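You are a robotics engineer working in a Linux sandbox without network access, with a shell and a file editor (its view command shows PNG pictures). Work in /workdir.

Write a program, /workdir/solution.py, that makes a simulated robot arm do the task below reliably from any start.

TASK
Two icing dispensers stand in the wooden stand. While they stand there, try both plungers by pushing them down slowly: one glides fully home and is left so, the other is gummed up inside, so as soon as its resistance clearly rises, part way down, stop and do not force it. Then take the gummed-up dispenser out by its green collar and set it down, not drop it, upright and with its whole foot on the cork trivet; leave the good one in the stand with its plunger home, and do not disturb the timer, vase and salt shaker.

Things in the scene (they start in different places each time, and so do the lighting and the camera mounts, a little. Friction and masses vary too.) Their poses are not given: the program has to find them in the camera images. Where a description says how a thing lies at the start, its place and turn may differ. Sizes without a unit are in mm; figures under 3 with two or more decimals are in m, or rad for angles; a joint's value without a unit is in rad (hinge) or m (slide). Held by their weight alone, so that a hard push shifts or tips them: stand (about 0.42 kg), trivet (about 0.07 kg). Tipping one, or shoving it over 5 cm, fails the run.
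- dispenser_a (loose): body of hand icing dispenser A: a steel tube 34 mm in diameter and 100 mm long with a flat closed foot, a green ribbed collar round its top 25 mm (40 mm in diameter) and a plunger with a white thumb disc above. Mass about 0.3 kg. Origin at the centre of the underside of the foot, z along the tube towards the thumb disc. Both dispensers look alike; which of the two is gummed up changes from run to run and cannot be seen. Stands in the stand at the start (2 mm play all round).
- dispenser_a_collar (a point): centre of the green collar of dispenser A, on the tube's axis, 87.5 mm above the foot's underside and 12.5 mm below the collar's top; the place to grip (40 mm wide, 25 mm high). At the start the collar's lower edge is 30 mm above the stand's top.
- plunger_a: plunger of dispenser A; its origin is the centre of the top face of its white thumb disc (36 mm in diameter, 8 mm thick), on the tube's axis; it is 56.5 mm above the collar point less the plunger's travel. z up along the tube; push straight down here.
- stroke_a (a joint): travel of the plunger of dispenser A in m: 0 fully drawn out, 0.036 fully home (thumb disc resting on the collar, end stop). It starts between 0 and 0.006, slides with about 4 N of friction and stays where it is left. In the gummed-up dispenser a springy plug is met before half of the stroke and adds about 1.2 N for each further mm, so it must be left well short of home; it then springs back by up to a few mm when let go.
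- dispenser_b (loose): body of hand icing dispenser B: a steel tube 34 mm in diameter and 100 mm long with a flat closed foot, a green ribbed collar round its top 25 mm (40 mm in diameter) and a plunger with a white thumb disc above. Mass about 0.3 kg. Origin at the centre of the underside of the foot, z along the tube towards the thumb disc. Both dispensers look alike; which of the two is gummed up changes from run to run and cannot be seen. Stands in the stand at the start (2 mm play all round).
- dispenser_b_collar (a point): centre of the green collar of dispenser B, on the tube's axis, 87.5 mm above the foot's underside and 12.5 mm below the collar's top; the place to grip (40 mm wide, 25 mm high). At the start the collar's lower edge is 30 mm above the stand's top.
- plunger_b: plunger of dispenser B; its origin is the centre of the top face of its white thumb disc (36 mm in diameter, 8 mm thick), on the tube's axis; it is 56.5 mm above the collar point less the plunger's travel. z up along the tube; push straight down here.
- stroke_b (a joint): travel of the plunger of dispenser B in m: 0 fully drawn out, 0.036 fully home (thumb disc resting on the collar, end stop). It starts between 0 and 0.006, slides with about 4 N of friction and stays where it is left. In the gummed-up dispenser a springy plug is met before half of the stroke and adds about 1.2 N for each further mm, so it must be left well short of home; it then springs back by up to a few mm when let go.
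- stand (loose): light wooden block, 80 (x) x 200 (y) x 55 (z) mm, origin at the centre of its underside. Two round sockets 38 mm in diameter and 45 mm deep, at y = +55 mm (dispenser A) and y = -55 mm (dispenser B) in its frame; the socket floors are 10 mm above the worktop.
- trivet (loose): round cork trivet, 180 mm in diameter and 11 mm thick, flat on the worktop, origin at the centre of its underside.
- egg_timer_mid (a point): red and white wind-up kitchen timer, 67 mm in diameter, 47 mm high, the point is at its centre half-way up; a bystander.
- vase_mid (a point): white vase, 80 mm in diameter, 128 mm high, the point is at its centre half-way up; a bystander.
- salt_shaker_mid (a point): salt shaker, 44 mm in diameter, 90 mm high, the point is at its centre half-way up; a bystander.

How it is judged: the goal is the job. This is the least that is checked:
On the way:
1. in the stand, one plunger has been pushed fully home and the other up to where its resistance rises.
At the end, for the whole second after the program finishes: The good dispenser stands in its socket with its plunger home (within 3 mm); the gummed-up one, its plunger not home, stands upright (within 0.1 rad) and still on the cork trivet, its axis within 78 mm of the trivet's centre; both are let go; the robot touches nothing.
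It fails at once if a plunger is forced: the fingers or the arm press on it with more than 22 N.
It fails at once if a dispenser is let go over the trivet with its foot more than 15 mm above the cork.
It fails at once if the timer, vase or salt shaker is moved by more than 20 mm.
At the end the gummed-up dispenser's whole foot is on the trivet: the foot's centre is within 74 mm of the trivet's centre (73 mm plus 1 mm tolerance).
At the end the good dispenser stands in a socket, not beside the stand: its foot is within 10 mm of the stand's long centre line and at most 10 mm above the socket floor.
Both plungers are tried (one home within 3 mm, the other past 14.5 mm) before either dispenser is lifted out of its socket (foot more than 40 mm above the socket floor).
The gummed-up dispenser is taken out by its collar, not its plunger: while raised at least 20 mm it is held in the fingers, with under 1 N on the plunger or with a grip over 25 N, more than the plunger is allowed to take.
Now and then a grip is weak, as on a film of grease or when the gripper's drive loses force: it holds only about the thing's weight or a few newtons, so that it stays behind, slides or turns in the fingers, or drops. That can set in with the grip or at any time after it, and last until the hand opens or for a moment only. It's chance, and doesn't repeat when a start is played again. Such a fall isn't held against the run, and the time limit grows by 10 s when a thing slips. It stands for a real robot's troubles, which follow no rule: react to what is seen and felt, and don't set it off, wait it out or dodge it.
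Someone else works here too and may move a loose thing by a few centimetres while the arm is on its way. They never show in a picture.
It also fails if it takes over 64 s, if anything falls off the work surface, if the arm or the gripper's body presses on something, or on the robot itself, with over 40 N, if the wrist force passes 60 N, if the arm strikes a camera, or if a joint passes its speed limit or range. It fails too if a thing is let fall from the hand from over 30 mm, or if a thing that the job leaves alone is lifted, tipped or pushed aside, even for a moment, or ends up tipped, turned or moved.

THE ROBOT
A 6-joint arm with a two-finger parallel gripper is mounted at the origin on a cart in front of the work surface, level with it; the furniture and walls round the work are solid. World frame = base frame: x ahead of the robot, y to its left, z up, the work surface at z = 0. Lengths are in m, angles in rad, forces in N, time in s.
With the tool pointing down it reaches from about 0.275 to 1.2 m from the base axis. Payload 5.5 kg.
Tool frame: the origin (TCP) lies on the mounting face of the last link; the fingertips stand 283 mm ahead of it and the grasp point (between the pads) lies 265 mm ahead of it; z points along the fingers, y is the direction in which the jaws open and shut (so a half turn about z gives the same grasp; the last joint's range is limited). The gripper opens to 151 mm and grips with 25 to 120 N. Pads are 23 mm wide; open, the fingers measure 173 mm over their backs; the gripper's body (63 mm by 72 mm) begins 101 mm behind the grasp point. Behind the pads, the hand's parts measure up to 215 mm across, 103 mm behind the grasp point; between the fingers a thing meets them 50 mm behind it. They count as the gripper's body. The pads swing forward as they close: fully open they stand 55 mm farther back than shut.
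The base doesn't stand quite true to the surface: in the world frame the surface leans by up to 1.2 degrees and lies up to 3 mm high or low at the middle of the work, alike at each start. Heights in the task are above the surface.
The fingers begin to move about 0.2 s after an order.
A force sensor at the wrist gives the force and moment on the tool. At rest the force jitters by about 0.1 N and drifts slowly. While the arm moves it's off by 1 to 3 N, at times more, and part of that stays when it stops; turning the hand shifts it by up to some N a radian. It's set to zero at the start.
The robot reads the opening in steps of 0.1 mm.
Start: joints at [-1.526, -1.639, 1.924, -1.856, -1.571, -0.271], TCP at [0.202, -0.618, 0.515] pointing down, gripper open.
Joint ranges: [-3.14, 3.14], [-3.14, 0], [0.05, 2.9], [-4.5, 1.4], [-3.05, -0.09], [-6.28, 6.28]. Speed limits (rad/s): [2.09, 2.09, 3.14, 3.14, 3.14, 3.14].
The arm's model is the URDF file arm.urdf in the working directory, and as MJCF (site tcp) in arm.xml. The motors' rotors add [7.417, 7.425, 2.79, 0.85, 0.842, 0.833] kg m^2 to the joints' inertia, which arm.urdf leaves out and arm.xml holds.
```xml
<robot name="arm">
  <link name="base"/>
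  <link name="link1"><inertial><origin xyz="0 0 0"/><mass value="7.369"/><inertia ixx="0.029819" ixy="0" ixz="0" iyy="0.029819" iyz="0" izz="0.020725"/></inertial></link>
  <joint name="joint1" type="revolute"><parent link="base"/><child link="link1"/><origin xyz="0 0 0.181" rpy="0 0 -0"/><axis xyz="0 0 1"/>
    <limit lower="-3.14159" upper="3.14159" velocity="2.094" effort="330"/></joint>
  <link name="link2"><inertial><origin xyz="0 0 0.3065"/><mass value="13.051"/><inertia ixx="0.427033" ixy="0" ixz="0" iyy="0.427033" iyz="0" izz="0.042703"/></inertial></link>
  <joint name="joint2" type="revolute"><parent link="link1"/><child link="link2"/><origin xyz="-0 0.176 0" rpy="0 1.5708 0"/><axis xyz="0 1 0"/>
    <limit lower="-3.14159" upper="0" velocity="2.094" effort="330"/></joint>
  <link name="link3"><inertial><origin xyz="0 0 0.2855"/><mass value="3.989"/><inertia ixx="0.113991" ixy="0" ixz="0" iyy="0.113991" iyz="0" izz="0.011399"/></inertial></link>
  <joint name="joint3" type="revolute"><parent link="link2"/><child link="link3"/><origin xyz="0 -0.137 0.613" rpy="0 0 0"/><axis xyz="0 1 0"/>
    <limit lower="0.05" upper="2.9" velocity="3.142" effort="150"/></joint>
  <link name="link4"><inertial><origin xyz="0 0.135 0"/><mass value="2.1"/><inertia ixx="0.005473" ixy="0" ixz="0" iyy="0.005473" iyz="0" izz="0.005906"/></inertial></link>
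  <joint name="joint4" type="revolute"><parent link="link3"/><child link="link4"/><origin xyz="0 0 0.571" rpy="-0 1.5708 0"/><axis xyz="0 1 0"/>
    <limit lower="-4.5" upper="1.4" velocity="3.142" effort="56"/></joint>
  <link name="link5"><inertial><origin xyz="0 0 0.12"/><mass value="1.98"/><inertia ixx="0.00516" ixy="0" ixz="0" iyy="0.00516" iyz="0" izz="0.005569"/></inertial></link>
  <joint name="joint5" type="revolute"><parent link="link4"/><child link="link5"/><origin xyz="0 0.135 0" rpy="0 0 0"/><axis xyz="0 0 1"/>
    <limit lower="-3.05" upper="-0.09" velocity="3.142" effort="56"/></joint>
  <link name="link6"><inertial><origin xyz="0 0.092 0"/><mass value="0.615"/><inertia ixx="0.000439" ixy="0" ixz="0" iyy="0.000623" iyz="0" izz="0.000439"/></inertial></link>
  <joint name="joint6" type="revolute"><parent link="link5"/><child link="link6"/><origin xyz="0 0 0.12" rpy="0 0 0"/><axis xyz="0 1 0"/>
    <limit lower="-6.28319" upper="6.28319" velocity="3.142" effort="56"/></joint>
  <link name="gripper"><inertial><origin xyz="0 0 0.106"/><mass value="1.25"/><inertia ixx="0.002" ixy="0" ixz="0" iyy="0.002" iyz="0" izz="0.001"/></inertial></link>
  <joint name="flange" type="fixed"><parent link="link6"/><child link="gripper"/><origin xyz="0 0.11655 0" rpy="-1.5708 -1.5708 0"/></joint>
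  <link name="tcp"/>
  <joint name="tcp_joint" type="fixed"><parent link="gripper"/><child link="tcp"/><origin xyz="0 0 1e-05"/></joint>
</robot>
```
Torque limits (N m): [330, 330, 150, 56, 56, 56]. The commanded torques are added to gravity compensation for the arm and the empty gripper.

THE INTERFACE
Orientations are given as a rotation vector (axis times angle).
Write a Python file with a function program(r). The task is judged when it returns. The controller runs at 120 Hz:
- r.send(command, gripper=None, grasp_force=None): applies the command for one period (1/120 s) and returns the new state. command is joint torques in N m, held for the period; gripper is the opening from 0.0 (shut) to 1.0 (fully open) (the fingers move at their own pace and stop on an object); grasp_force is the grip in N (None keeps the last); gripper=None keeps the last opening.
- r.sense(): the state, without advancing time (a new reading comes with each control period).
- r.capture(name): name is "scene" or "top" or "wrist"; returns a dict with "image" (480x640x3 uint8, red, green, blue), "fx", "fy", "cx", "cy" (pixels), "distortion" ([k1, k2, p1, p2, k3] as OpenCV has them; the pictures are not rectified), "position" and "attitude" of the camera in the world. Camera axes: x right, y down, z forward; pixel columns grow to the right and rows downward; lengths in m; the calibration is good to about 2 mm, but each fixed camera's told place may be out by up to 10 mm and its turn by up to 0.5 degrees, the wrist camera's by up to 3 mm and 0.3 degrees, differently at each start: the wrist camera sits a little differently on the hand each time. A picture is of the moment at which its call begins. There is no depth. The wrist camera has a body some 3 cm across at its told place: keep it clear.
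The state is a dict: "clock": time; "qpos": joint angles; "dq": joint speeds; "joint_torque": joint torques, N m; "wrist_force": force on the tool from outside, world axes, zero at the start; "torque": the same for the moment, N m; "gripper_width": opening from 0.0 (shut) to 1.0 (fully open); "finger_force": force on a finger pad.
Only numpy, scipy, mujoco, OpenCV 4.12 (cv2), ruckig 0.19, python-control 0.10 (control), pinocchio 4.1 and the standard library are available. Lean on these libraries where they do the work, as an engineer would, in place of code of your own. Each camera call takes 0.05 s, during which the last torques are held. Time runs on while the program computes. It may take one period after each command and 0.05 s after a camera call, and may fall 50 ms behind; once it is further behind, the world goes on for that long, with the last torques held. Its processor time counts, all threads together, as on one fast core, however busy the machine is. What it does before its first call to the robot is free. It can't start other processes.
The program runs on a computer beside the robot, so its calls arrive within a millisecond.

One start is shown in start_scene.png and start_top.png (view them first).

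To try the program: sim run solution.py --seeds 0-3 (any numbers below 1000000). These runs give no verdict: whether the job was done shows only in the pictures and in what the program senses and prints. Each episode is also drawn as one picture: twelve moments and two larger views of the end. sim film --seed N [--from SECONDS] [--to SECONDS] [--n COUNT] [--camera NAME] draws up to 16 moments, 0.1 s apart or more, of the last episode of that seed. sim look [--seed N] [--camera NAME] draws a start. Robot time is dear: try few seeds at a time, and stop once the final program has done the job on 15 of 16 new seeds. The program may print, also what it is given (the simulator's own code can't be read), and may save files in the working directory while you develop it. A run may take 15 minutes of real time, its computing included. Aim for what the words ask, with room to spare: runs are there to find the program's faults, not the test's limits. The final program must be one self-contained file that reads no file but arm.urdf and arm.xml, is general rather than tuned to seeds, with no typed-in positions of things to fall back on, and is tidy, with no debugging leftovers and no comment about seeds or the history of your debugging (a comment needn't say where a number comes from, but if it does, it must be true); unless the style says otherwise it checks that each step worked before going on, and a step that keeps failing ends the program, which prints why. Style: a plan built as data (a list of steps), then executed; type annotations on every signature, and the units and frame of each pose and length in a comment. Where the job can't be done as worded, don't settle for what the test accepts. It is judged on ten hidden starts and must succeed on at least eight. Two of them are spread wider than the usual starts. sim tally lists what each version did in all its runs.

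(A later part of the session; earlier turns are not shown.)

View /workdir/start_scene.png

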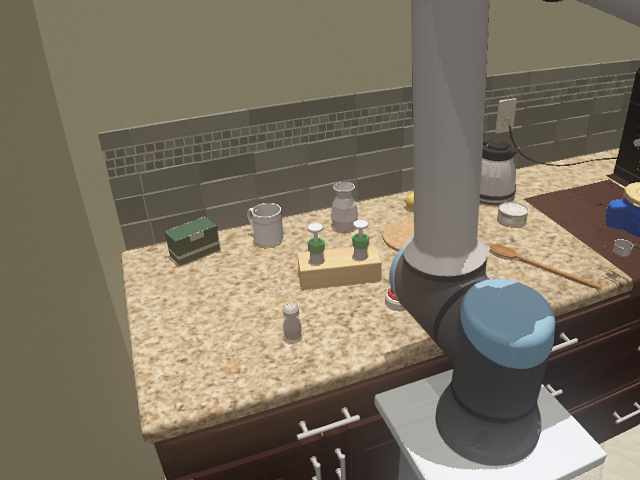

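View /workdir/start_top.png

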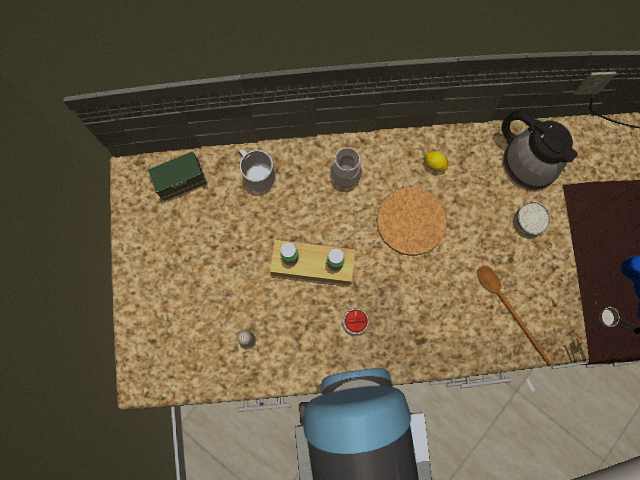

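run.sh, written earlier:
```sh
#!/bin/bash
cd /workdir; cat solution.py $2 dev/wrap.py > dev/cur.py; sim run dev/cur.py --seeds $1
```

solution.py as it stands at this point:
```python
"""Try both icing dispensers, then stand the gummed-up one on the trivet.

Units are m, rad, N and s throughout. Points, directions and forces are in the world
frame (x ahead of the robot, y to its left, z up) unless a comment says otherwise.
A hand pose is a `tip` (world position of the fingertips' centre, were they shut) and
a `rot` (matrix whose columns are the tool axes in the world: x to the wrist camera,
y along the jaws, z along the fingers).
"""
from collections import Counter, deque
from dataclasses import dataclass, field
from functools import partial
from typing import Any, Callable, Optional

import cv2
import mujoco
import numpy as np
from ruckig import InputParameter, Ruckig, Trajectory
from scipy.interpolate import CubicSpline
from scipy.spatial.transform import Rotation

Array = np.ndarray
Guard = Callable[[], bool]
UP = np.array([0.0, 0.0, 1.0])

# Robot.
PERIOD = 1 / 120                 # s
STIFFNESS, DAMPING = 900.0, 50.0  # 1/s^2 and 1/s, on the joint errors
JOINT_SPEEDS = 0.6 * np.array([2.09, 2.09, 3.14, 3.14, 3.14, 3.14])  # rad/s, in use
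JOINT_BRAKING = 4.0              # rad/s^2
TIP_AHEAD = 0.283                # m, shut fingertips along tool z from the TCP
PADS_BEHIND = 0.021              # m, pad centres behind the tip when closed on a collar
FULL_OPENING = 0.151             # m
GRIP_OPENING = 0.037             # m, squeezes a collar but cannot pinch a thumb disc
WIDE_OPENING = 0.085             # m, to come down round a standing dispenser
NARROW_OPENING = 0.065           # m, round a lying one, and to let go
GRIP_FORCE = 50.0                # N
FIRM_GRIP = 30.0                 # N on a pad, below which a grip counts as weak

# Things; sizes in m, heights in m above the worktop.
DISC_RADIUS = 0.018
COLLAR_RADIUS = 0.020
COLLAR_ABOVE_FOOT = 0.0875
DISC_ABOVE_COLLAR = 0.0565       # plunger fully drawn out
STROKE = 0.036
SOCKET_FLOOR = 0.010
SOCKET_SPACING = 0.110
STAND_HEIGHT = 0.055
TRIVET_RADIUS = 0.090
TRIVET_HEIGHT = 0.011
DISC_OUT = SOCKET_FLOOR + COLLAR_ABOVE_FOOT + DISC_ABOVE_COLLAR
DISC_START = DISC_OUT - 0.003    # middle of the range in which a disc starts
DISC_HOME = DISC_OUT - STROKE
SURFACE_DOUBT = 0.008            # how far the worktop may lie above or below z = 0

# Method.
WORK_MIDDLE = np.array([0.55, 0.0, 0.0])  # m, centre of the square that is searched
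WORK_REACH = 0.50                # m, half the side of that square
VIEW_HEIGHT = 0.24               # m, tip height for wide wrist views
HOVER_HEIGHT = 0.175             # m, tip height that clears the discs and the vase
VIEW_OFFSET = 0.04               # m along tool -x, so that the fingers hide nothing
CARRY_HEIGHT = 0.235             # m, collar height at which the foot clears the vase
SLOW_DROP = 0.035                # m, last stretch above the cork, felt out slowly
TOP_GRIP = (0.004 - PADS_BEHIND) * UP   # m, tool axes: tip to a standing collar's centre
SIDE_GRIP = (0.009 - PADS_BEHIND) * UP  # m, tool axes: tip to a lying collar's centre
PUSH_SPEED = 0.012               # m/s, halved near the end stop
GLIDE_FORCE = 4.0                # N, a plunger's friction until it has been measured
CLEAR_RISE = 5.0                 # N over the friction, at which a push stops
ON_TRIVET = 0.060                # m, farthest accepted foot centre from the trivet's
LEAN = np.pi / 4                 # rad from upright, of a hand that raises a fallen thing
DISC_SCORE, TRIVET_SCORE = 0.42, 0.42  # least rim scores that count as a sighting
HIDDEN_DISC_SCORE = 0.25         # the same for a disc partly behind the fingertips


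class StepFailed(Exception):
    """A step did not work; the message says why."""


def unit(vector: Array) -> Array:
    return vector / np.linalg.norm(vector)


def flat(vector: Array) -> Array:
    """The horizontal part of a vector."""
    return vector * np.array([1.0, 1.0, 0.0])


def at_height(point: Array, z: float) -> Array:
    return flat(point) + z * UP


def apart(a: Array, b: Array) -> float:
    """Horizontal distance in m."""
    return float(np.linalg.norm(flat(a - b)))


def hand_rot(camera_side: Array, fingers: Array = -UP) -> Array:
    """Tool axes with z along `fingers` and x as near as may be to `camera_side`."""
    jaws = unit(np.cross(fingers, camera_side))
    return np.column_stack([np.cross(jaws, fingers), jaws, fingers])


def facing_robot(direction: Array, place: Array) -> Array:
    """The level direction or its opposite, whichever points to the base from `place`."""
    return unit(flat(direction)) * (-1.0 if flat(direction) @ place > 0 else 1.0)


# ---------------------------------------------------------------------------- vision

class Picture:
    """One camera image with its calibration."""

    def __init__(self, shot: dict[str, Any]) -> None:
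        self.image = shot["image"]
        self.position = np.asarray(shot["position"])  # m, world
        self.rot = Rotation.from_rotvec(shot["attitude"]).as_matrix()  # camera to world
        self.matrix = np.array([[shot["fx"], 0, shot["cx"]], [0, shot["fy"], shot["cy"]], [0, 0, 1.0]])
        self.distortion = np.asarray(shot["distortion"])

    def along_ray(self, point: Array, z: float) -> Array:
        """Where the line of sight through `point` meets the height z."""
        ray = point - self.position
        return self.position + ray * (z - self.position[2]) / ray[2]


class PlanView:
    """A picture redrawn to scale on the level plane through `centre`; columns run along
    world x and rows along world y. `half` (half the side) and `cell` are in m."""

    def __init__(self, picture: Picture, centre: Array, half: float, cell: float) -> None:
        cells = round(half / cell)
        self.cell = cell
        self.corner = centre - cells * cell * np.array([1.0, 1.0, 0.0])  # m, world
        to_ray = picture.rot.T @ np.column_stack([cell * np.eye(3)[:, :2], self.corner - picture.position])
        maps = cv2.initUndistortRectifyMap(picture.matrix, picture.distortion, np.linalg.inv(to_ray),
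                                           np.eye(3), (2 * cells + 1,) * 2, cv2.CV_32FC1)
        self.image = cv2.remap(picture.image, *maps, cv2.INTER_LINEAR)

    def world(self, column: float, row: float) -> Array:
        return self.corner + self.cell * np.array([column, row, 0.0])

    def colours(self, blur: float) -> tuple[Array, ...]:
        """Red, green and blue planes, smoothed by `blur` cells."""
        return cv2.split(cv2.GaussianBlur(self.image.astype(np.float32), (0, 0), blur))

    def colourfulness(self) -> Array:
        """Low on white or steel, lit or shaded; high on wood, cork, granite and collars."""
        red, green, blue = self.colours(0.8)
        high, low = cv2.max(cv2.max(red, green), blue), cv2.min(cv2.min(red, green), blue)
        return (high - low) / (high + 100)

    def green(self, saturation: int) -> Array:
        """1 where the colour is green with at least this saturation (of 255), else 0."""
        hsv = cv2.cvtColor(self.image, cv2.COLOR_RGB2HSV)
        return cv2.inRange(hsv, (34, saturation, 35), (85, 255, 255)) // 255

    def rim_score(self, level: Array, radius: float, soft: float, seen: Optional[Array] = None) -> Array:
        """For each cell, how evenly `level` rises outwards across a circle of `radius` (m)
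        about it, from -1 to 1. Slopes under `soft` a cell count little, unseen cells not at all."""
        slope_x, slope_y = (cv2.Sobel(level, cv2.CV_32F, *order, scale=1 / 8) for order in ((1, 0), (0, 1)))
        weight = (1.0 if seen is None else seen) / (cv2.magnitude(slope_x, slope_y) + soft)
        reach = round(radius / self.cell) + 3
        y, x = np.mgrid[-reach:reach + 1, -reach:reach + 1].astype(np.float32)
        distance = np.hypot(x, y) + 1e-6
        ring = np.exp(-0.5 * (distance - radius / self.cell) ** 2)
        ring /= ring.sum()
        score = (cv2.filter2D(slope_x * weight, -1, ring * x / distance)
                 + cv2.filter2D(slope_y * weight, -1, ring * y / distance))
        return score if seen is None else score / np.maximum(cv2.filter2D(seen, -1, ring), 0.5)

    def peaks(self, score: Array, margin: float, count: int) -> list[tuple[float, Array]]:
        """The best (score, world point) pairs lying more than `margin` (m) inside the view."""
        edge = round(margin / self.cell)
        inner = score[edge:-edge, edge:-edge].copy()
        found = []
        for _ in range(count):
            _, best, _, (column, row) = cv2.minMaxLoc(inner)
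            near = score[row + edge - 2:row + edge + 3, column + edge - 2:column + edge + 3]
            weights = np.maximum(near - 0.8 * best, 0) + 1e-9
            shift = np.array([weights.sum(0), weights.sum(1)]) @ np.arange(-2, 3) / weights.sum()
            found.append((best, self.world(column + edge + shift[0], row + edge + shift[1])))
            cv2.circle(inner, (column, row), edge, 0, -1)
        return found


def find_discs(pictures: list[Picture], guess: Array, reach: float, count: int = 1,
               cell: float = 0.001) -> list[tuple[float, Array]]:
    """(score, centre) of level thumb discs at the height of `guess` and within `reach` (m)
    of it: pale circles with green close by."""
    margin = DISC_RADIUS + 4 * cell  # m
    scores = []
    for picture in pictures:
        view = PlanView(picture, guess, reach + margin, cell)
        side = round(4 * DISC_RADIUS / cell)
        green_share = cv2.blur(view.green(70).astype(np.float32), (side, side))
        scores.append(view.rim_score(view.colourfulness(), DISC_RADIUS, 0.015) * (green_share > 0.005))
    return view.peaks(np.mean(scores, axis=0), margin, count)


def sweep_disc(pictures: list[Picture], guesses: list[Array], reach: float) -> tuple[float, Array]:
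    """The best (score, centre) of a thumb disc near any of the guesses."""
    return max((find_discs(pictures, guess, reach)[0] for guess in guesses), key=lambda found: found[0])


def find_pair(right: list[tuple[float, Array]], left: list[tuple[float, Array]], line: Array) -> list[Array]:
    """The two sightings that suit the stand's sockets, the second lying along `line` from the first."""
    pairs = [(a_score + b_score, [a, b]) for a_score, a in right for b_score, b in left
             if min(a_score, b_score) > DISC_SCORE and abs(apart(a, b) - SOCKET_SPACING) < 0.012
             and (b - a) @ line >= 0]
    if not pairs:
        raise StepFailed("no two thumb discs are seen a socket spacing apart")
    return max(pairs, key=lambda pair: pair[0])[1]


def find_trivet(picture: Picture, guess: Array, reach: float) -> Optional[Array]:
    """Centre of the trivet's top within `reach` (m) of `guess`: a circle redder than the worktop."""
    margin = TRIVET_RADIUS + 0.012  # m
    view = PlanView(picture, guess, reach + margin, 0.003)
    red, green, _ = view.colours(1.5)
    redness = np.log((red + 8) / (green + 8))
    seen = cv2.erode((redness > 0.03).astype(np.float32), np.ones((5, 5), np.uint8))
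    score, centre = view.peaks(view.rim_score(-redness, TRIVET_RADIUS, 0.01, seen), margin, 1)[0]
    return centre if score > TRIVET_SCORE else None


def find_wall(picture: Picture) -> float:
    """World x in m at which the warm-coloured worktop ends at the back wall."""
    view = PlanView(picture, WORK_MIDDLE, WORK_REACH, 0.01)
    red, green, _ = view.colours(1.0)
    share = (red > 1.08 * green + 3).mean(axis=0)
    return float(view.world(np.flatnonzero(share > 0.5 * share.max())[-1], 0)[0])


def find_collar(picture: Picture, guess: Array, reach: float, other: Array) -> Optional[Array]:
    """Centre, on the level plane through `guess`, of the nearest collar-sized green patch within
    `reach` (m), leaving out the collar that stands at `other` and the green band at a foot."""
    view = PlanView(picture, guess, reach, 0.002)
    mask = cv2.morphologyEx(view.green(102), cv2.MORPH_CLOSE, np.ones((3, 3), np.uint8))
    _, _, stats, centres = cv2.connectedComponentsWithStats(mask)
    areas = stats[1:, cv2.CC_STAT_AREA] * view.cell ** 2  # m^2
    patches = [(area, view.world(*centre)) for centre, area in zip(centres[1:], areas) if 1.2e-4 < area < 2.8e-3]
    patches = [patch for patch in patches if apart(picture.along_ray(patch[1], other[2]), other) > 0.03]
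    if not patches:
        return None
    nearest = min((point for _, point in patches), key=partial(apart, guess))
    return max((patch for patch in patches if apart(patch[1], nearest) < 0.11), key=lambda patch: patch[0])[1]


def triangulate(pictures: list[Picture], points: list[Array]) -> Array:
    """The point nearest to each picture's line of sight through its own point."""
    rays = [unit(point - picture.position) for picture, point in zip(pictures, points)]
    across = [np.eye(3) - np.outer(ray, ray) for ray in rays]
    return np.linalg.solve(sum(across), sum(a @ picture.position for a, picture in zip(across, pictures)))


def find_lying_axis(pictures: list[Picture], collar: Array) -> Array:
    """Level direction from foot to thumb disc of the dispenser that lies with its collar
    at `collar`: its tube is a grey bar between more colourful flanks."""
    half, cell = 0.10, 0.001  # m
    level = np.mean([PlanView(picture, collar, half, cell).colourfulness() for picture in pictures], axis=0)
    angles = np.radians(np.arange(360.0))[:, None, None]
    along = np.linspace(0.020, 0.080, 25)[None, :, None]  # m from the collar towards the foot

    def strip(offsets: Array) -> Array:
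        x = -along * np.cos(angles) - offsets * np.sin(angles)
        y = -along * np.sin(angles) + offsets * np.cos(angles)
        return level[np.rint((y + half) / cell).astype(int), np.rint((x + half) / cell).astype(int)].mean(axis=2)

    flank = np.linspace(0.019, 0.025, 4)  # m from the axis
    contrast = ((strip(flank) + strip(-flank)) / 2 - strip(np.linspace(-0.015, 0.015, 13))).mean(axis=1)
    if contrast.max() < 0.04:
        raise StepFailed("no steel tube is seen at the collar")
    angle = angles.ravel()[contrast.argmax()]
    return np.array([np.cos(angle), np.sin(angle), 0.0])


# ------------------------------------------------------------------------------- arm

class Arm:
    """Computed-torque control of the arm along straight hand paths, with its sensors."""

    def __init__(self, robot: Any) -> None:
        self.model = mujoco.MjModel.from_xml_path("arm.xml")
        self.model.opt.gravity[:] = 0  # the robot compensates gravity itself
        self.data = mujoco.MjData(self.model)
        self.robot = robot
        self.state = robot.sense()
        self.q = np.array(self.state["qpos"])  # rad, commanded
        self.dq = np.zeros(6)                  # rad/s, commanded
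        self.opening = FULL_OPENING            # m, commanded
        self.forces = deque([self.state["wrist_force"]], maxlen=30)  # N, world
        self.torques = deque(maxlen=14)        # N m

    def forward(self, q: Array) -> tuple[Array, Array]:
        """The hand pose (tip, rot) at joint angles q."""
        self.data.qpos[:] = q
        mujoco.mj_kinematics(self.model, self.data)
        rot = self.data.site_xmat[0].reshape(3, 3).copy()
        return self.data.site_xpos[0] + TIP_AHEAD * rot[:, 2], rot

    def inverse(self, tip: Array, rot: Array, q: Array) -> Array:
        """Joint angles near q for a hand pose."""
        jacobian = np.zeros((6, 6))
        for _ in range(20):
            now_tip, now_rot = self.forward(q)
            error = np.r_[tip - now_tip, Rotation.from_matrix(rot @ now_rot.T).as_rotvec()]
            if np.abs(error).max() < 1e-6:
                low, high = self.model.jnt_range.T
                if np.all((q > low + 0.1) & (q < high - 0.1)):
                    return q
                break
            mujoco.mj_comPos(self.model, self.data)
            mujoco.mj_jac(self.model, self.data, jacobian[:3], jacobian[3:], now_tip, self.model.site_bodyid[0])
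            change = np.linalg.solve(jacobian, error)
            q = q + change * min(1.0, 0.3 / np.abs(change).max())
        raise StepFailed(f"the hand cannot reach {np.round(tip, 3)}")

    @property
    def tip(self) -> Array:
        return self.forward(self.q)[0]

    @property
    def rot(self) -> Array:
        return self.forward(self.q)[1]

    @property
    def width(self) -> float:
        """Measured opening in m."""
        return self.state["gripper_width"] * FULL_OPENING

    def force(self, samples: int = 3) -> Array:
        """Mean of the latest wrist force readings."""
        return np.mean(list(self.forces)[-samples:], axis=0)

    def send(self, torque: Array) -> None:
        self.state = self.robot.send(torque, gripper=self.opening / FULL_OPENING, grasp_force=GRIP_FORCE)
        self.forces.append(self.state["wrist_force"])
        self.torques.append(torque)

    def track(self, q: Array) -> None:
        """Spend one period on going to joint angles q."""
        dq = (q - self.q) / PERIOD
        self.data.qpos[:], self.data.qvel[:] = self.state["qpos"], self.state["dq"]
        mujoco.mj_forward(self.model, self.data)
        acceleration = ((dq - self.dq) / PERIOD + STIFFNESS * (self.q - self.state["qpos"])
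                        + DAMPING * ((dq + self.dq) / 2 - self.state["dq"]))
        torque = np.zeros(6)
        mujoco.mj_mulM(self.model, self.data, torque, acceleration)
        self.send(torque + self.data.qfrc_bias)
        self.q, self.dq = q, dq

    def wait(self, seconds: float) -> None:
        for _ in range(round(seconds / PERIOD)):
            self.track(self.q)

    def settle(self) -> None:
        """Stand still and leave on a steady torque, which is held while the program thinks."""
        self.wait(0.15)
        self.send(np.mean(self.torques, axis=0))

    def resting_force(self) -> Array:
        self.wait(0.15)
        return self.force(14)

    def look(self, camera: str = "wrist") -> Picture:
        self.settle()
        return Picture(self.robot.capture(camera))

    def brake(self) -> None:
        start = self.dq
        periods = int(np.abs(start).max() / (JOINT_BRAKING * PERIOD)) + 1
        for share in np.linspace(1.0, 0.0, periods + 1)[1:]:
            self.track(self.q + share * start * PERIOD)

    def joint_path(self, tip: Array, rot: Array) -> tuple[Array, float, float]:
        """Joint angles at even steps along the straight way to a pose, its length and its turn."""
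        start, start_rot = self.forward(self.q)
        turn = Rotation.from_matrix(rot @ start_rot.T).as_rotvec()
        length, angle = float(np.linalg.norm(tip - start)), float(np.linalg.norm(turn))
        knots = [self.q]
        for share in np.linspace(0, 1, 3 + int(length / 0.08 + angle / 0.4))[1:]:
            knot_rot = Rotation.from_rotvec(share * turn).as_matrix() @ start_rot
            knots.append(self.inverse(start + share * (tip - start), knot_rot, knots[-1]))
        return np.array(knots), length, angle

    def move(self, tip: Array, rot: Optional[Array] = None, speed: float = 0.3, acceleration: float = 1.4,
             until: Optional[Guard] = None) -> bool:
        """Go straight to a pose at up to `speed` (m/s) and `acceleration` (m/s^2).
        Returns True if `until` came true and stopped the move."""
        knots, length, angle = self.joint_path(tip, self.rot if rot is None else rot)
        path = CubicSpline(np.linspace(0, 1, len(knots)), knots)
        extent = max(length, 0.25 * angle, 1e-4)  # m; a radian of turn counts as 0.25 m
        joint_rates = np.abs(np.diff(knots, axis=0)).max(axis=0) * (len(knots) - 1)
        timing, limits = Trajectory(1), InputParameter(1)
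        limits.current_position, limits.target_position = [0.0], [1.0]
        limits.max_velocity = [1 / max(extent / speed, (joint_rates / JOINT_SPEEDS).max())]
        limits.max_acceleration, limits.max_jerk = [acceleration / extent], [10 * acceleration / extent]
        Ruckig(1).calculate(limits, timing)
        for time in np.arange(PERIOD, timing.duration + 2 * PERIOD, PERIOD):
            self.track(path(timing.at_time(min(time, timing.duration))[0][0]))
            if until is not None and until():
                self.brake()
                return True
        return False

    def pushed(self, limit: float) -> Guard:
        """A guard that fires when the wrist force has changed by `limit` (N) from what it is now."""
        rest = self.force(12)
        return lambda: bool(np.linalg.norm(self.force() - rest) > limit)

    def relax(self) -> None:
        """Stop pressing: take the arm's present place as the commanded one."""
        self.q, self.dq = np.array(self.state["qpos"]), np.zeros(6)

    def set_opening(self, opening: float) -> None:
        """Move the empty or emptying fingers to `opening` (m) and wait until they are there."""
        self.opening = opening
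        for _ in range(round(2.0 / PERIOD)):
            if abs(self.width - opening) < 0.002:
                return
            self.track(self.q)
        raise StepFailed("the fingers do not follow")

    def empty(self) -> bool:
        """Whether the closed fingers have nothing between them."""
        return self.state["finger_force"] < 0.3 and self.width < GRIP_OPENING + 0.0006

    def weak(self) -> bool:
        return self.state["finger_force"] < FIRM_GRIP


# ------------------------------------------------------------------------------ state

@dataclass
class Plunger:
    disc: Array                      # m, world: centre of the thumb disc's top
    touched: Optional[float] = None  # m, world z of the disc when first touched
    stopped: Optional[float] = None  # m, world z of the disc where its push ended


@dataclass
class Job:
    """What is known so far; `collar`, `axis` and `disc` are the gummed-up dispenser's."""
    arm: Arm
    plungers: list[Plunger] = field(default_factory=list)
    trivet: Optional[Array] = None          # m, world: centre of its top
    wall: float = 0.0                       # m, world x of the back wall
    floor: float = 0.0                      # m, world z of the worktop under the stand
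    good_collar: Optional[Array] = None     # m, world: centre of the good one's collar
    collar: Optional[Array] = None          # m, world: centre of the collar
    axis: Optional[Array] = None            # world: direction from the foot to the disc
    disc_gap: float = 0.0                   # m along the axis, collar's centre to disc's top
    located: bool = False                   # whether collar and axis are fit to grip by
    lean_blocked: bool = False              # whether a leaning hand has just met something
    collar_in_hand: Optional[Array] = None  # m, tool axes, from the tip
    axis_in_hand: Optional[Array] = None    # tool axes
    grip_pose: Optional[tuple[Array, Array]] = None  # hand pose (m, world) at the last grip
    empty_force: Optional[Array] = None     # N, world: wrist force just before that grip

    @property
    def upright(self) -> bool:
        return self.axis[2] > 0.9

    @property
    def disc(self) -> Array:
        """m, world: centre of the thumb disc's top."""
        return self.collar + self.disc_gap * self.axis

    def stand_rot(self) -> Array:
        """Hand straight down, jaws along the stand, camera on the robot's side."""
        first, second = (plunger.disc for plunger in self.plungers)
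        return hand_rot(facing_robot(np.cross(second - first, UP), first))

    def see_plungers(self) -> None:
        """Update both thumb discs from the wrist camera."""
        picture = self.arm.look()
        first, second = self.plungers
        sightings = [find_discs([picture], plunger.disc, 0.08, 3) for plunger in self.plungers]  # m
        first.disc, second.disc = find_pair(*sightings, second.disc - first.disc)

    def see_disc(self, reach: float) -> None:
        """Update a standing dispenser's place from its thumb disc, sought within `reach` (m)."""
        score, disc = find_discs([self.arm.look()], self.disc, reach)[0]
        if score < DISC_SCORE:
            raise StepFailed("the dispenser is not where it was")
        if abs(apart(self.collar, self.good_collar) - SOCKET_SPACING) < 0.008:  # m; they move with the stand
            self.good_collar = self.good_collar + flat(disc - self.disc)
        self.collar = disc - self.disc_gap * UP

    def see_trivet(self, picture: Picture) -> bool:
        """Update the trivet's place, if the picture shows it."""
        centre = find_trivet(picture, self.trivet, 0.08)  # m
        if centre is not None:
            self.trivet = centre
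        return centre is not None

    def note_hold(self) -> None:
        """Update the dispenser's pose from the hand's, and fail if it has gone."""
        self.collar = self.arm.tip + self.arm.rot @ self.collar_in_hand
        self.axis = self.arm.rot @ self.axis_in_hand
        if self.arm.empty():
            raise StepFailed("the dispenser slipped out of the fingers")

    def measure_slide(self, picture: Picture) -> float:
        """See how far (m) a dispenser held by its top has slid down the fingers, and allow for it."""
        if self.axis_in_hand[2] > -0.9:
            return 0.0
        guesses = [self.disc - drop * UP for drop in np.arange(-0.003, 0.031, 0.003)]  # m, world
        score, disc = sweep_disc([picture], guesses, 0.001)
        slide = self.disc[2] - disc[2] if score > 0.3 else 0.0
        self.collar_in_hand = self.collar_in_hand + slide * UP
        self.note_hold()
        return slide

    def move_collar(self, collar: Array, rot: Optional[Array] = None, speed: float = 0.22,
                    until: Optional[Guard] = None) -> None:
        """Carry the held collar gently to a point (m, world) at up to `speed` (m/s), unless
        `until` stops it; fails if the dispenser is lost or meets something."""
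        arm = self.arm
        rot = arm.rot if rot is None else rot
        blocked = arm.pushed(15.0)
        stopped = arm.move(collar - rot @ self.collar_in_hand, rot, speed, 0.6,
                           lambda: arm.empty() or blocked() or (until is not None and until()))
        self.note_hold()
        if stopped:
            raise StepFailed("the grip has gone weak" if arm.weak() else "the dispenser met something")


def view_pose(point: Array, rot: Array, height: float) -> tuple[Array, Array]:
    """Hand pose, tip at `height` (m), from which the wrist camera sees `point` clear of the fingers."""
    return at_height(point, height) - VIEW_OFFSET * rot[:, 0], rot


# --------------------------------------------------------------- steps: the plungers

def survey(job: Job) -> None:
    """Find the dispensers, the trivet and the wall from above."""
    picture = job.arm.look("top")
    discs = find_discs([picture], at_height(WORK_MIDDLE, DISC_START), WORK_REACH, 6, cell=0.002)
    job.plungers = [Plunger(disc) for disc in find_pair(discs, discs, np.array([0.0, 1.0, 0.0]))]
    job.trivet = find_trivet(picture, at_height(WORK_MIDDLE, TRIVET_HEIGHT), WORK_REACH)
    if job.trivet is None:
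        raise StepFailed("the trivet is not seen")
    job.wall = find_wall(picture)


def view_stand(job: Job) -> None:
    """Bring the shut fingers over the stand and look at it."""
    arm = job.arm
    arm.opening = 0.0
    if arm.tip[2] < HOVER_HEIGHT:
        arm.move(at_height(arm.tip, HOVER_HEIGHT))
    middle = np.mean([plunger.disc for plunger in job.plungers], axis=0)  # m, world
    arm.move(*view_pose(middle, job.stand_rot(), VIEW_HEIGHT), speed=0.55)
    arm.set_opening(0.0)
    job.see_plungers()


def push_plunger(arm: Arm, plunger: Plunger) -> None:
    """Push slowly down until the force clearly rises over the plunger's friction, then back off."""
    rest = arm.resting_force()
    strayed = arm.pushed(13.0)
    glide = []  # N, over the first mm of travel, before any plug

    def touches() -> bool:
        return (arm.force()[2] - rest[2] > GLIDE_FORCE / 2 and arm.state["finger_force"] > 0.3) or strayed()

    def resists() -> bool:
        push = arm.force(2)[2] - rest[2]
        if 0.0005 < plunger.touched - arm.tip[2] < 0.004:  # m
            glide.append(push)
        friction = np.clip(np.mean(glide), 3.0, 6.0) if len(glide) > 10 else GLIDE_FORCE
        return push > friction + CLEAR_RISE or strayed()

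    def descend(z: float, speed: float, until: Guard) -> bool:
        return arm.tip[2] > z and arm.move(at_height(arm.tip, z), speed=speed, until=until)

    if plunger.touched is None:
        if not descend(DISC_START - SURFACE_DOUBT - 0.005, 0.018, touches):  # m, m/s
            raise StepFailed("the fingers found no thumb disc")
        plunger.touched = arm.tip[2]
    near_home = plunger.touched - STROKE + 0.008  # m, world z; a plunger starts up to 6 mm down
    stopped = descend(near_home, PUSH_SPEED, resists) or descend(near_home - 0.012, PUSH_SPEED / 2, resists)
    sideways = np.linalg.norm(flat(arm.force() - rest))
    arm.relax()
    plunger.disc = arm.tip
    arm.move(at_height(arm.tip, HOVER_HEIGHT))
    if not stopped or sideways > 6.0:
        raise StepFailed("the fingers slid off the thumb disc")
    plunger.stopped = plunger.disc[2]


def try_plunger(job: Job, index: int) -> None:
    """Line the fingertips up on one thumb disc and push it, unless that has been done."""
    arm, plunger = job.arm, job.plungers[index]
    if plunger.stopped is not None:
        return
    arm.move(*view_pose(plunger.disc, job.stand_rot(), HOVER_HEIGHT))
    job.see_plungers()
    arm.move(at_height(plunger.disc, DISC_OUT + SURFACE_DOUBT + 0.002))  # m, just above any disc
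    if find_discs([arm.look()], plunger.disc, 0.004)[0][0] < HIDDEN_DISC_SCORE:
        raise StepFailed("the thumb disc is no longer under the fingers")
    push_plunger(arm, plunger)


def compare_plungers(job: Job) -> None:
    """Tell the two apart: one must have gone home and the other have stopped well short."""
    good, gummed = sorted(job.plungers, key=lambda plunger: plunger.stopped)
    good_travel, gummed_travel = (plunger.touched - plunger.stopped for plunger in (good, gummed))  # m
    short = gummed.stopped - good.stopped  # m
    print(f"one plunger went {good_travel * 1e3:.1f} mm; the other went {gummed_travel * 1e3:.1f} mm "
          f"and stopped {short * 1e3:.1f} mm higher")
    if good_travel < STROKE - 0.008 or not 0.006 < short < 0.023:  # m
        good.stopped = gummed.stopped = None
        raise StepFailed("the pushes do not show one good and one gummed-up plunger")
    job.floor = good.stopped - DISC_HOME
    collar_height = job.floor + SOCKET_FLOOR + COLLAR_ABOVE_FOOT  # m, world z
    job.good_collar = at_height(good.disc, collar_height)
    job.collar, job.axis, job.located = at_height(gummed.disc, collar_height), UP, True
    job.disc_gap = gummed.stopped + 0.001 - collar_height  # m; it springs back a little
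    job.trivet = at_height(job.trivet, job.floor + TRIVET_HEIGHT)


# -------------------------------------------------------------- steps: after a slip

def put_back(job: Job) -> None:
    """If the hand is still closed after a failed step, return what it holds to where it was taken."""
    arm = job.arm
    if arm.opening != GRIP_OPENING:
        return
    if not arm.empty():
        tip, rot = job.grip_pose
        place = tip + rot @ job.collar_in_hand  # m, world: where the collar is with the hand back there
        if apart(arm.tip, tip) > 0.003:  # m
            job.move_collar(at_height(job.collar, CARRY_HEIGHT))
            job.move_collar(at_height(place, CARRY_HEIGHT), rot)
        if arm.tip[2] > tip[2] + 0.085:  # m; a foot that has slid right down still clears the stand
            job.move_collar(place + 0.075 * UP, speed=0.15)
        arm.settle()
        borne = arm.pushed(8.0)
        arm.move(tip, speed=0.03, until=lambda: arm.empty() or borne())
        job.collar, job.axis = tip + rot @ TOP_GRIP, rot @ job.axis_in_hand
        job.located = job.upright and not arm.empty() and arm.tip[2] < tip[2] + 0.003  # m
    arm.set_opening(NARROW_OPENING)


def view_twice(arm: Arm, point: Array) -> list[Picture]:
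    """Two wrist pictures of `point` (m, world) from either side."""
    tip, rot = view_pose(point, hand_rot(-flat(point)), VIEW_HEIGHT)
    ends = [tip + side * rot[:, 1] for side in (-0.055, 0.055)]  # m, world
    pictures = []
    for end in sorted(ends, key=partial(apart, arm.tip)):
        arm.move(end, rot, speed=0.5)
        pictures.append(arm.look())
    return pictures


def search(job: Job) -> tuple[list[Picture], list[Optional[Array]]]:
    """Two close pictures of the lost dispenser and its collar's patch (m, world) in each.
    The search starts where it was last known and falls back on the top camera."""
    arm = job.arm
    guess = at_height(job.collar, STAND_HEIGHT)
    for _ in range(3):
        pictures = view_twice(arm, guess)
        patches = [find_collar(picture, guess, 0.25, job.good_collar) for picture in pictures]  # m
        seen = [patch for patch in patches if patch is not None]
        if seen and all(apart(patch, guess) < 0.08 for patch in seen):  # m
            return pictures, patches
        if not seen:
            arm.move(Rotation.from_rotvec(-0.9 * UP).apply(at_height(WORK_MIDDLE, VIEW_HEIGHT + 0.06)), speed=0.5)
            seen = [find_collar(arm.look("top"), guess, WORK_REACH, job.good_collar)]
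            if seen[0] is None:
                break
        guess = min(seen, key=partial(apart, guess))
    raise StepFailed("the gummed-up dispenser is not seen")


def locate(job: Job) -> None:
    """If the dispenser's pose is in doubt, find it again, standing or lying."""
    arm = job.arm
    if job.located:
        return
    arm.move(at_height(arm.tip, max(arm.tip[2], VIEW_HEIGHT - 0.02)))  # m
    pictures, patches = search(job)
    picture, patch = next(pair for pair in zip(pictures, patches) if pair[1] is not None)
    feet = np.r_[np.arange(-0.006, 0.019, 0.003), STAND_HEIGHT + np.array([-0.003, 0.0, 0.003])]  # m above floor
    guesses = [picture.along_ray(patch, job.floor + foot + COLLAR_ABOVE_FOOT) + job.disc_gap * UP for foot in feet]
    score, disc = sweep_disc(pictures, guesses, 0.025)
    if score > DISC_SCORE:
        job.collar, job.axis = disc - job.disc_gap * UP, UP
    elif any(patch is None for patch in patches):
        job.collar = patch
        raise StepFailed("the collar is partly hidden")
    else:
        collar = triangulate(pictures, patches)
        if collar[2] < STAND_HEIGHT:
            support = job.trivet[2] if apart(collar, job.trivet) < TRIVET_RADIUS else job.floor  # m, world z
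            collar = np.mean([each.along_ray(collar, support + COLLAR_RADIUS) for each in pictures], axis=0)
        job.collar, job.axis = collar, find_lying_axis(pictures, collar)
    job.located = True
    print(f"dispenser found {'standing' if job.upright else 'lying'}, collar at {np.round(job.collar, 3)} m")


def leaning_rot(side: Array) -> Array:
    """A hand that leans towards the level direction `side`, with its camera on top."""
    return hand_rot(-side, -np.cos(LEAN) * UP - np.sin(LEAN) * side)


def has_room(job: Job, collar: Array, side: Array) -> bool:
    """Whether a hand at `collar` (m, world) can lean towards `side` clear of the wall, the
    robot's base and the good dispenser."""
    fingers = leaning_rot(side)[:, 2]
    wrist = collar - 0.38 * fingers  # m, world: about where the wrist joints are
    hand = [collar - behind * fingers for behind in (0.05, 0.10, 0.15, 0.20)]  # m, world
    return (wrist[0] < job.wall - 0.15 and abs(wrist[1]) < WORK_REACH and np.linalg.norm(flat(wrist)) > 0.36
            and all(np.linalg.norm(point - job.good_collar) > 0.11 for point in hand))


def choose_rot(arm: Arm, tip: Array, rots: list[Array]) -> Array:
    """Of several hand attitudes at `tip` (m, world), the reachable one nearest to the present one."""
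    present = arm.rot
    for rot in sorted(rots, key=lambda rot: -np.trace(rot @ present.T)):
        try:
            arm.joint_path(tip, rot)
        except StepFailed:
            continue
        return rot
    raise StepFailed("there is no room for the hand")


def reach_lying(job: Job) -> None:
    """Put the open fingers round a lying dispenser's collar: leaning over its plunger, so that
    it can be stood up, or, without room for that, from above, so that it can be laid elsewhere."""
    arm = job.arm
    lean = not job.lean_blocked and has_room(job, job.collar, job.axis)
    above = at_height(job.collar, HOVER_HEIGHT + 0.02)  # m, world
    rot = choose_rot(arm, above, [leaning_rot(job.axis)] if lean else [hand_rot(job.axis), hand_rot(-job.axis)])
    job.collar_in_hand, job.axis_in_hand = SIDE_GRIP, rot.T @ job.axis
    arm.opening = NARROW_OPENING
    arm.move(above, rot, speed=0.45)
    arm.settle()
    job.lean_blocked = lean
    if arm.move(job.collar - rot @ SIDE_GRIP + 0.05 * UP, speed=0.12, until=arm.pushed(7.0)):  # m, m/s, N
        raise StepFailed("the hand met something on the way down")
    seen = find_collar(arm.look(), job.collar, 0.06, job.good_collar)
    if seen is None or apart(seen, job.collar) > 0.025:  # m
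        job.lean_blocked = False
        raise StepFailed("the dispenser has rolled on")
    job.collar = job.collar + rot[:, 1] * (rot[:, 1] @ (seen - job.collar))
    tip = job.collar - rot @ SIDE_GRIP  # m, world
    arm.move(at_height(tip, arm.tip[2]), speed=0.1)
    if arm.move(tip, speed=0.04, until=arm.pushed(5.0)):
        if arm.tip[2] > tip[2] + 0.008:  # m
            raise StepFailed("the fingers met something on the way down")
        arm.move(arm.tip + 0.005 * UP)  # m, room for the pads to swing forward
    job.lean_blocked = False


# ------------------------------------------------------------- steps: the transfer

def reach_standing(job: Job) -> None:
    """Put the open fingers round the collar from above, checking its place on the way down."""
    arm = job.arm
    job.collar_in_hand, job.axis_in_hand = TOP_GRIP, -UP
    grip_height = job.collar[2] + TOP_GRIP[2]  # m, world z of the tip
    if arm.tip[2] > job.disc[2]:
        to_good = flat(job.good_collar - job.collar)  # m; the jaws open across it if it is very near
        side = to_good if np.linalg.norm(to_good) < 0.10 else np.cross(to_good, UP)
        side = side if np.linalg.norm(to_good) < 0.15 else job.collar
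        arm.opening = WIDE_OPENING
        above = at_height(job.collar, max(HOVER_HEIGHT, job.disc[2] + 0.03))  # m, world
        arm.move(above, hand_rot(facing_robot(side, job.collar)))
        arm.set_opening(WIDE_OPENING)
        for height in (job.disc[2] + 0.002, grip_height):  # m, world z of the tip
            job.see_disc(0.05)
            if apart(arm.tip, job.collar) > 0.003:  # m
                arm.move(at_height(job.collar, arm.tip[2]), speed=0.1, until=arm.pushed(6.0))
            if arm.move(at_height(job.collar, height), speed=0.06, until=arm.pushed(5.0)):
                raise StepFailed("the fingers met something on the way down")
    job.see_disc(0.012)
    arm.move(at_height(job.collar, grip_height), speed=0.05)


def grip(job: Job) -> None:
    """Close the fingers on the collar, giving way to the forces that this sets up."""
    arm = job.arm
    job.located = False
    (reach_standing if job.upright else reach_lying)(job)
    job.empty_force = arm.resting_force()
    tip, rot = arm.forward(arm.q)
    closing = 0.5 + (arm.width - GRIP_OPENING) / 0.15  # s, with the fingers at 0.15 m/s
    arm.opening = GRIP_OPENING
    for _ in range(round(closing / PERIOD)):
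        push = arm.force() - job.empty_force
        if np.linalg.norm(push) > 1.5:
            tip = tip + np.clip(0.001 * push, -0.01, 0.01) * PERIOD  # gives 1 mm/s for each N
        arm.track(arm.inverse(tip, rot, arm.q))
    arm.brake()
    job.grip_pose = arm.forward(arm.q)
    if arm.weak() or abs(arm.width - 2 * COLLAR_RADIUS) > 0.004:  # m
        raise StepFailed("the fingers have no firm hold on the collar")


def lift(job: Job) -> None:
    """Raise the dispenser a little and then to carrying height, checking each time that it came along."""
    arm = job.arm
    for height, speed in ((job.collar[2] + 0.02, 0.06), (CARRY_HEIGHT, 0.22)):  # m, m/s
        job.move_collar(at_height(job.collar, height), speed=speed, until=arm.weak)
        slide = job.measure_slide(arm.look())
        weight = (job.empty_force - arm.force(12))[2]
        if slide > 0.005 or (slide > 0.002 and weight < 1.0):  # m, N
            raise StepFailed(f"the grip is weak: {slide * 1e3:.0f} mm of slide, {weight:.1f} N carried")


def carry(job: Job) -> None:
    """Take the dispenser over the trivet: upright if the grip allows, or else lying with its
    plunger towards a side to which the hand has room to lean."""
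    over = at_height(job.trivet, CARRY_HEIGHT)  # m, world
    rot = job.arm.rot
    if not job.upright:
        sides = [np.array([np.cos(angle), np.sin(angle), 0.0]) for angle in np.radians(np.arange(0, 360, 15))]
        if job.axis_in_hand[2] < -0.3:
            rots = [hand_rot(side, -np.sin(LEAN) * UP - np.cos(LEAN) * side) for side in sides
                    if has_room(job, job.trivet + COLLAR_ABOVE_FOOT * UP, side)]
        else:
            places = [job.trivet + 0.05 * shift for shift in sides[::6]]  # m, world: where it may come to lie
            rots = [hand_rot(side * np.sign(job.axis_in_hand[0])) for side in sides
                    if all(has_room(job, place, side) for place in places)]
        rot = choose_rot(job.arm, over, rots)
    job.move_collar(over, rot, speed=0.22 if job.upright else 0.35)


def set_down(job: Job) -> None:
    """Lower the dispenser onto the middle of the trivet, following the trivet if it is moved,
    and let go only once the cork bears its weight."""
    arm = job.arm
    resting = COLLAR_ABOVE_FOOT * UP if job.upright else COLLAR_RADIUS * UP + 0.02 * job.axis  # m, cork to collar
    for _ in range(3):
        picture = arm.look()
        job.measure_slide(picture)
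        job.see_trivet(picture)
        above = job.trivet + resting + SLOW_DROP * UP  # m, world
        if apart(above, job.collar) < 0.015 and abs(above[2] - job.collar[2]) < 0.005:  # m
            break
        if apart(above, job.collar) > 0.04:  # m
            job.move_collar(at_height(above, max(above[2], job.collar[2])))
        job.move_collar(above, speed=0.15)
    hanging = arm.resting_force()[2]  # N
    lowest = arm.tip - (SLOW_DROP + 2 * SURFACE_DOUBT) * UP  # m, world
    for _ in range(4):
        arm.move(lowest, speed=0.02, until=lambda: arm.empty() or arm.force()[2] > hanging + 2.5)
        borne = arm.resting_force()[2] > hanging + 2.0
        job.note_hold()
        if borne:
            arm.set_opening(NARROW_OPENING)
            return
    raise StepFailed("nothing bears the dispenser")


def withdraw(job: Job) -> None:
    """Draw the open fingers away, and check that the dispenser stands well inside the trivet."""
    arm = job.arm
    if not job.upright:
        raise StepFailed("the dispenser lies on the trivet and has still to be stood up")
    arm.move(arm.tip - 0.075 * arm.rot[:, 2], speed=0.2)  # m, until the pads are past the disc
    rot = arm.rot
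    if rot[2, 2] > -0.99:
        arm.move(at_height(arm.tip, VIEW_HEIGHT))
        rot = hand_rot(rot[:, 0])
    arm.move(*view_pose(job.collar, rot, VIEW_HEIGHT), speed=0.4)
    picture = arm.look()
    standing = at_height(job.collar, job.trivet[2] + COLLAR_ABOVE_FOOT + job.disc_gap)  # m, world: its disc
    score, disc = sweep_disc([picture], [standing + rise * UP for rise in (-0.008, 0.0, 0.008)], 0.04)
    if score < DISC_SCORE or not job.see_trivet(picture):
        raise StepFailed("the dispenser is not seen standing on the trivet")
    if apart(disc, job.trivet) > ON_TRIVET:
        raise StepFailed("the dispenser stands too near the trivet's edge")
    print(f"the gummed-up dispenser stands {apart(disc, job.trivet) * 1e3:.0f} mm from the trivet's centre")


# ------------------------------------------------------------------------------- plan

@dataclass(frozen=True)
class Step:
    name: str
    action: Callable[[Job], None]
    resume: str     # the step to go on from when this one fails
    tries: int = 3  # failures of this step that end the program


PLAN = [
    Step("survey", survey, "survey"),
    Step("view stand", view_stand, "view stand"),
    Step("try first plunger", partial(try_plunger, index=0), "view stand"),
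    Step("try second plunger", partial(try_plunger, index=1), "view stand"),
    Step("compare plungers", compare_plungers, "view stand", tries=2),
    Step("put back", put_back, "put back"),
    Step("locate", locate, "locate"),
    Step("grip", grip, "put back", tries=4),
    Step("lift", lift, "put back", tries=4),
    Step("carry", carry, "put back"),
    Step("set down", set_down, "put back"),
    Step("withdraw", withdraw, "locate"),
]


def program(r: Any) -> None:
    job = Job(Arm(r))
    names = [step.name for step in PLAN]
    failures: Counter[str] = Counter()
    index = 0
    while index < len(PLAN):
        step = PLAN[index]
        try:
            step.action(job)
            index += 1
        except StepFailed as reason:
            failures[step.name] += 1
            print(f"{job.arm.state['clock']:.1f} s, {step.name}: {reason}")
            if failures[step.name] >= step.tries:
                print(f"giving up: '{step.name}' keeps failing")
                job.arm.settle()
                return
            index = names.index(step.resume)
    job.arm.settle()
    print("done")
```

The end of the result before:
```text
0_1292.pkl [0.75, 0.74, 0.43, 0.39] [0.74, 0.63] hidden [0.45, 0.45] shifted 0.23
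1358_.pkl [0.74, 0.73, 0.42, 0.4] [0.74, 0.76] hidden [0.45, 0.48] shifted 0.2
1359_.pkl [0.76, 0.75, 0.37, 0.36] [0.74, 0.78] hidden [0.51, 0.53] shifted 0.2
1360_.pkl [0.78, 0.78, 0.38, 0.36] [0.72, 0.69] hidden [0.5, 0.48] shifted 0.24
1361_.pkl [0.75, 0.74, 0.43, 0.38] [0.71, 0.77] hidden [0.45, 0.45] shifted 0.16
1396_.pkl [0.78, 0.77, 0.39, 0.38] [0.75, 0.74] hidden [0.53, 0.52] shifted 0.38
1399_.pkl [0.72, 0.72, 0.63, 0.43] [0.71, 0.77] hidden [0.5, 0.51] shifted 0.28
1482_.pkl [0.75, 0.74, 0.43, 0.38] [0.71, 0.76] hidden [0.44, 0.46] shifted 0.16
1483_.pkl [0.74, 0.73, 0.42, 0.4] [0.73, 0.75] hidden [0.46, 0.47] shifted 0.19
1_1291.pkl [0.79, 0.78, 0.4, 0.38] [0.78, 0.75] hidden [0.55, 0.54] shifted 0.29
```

```bash
cd /workdir; python3 - <<'E'
s=open('solution.py').read()
def rep(a,b):
    global s
    assert s.count(a)==1,(s.count(a),a); s=s.replace(a,b)
rep('''    if find_discs([arm.look()], plunger.disc, 0.004)[0][0] < HIDDEN_DISC_SCORE:
''','''    score, disc = find_discs([arm.look()], plunger.disc, 0.03)[0]
    if score < HIDDEN_DISC_SCORE or apart(disc, plunger.disc) > 0.005:  # m
''')
a=s.index("    def joint_path("); b=s.index("    def move(self")
s=s[:a]+'''    def joint_path(self, tip: Array, rot: Array) -> tuple[Array, float]:
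        """Joint angles at even steps along the straight way to a pose, and the way's extent in m,
        a radian of turn counting as 0.2 m. The hand twists the long way round if it must."""
        start, start_rot = self.forward(self.q)
        swing = Rotation.align_vectors(rot[:, 2], start_rot[:, 2])[0].as_rotvec()  # rad, world
        short = Rotation.from_matrix(start_rot.T @ Rotation.from_rotvec(-swing).as_matrix() @ rot).as_rotvec()[2]
        length = np.linalg.norm(tip - start)  # m
        for twist in (short, short - np.copysign(2 * np.pi, short))[:2 if abs(short) > 1.0 else 1]:  # rad, tool z
            angle = np.hypot(twist, np.linalg.norm(swing))
            knots = [self.q]
            for share in np.linspace(0, 1, 3 + int(length / 0.08 + angle / 0.4))[1:]:
                knot_rot = (Rotation.from_rotvec(share * swing).as_matrix() @ start_rot
                            @ Rotation.from_rotvec(share * twist * UP).as_matrix())
                knots.append(self.inverse(start + share * (tip - start), knot_rot, knots[-1]))
                if not self.within_range(knots[-1]):
                    break
            else:
                return np.array(knots), max(length, 0.2 * angle, 1e-4)
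        raise StepFailed(f"the way to {np.round(tip, 3)} m leaves a joint's range")

'''+s[b:]
rep('''                low, high = self.model.jnt_range.T
                if np.all((q > low + 0.1) & (q < high - 0.1)):
                    return q
                break
''','''                return q
''')
rep('''        raise StepFailed(f"the hand cannot reach {np.round(tip, 3)}")
''','''        raise StepFailed(f"the hand cannot reach {np.round(tip, 3)} m")

    def within_range(self, q: Array) -> bool:
        low, high = self.model.jnt_range.T
        return bool(np.all((q > low + 0.1) & (q < high - 0.1)))
''')
rep("knots, length, angle = self.joint_path","knots, extent = self.joint_path")
rep("        extent = max(length, 0.25 * angle, 1e-4)  # m; a radian of turn counts as 0.25 m\n","")
rep('''        swing = Rotation.align_vectors(rot[:, 2], start_rot[:, 2])[0].as_rotvec()  # rad, world
''','''        normal = np.cross(start_rot[:, 2], rot[:, 2])
        swing = normal / np.sinc(np.arctan2(np.linalg.norm(normal), start_rot[:, 2] @ rot[:, 2]) / np.pi)  # rad
''')
open('solution.py','w').write(s)
E
cat > dev/inj_weak.py <<'E'

_I={}
def inject(R,g):
    if R.tag=='lift' and 't' not in _I: _I['t']=R.log[-1][0]['clock']
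    if 't' in _I and 'off' not in _I:
        if g>0.04/0.151: _I['off']=1
        elif R.log[-1][0]['clock']-_I['t']>1.2: return 0.0397/0.151
    return g
E
cat > dev/inj_two.py <<'E'

_I={}
def inject(R,g):
    if R.tag=='carry' and 't' not in _I: _I['t']=R.log[-1][0]['clock']; R.job.lean_blocked=True
    if 't' in _I and 0.25<R.log[-1][0]['clock']-_I['t']<0.55: return 0.043/0.151
    return g
E
sed 's/0.25<R/0.95<R/; s/<0.55/<1.25/' dev/inj_drop.py > dev/inj_late.py
dev/run.sh 5 dev/inj_weak.py;  dev/run.sh 4 dev/inj_two.py; dev/run.sh 1 dev/inj_late.py
```

```text
seed 5: ran (38.06 s, 0.3 s of it while the program computed)
  peaks (forces smoothed over 0.04 s; joint_speed as a share of its limit): {'wrist_N': 8.01, 'joint_speed': 0.6}
  printed:
    one plunger went 34.3 mm; the other went 12.6 mm and stopped 16.8 mm higher
    18.4 s, grip: the fingers have no firm hold on the collar
    21.7 s, lift: the grip has gone weak
    the gummed-up dispenser stands 1 mm from the trivet's centre
    done
    log dev/logs/1643_.pkl wall 0.89
seed 5 drawn, picture: /workdir/pics/film_14_5.png
1 run
seed 4: ran (58.13 s, 0.9 s of it while the program computed)
  peaks (forces smoothed over 0.04 s; joint_speed as a share of its limit): {'wrist_N': 8.34, 'joint_speed': 0.6}
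  printed:
    one plunger went 32.7 mm; the other went 15.2 mm and stopped 19.0 mm higher
    21.5 s, carry: the dispenser slipped out of the fingers
    dispenser found lying, collar at [0.558 0.004 0.016] m
    36.8 s, withdraw: the dispenser lies on the trivet and has still to be stood up
    dispenser found lying, collar at [ 0.517 -0.173  0.027] m
    the gummed-up dispenser stands 5 mm from the trivet's centre
    done
    log dev/logs/1666_.pkl wall 0.87
seed 4 drawn, picture: /workdir/pics/film_15_4.png
1 run
seed 1: ran (40.88 s, 0.54 s of it while the program computed)
  peaks (forces smoothed over 0.04 s; joint_speed as a share of its limit): {'wrist_N': 8.39, 'joint_speed': 0.6}
  printed:
    one plunger went 31.4 mm; the other went 14.9 mm and stopped 19.1 mm higher
    21.7 s, carry: the dispenser slipped out of the fingers
    dispenser found lying, collar at [ 0.518 -0.171  0.029] m
    the gummed-up dispenser stands 4 mm from the trivet's centre
    done
    log dev/logs/1688_.pkl wall 0.89
seed 1 drawn, picture: /workdir/pics/film_16_1.png
1 run
```

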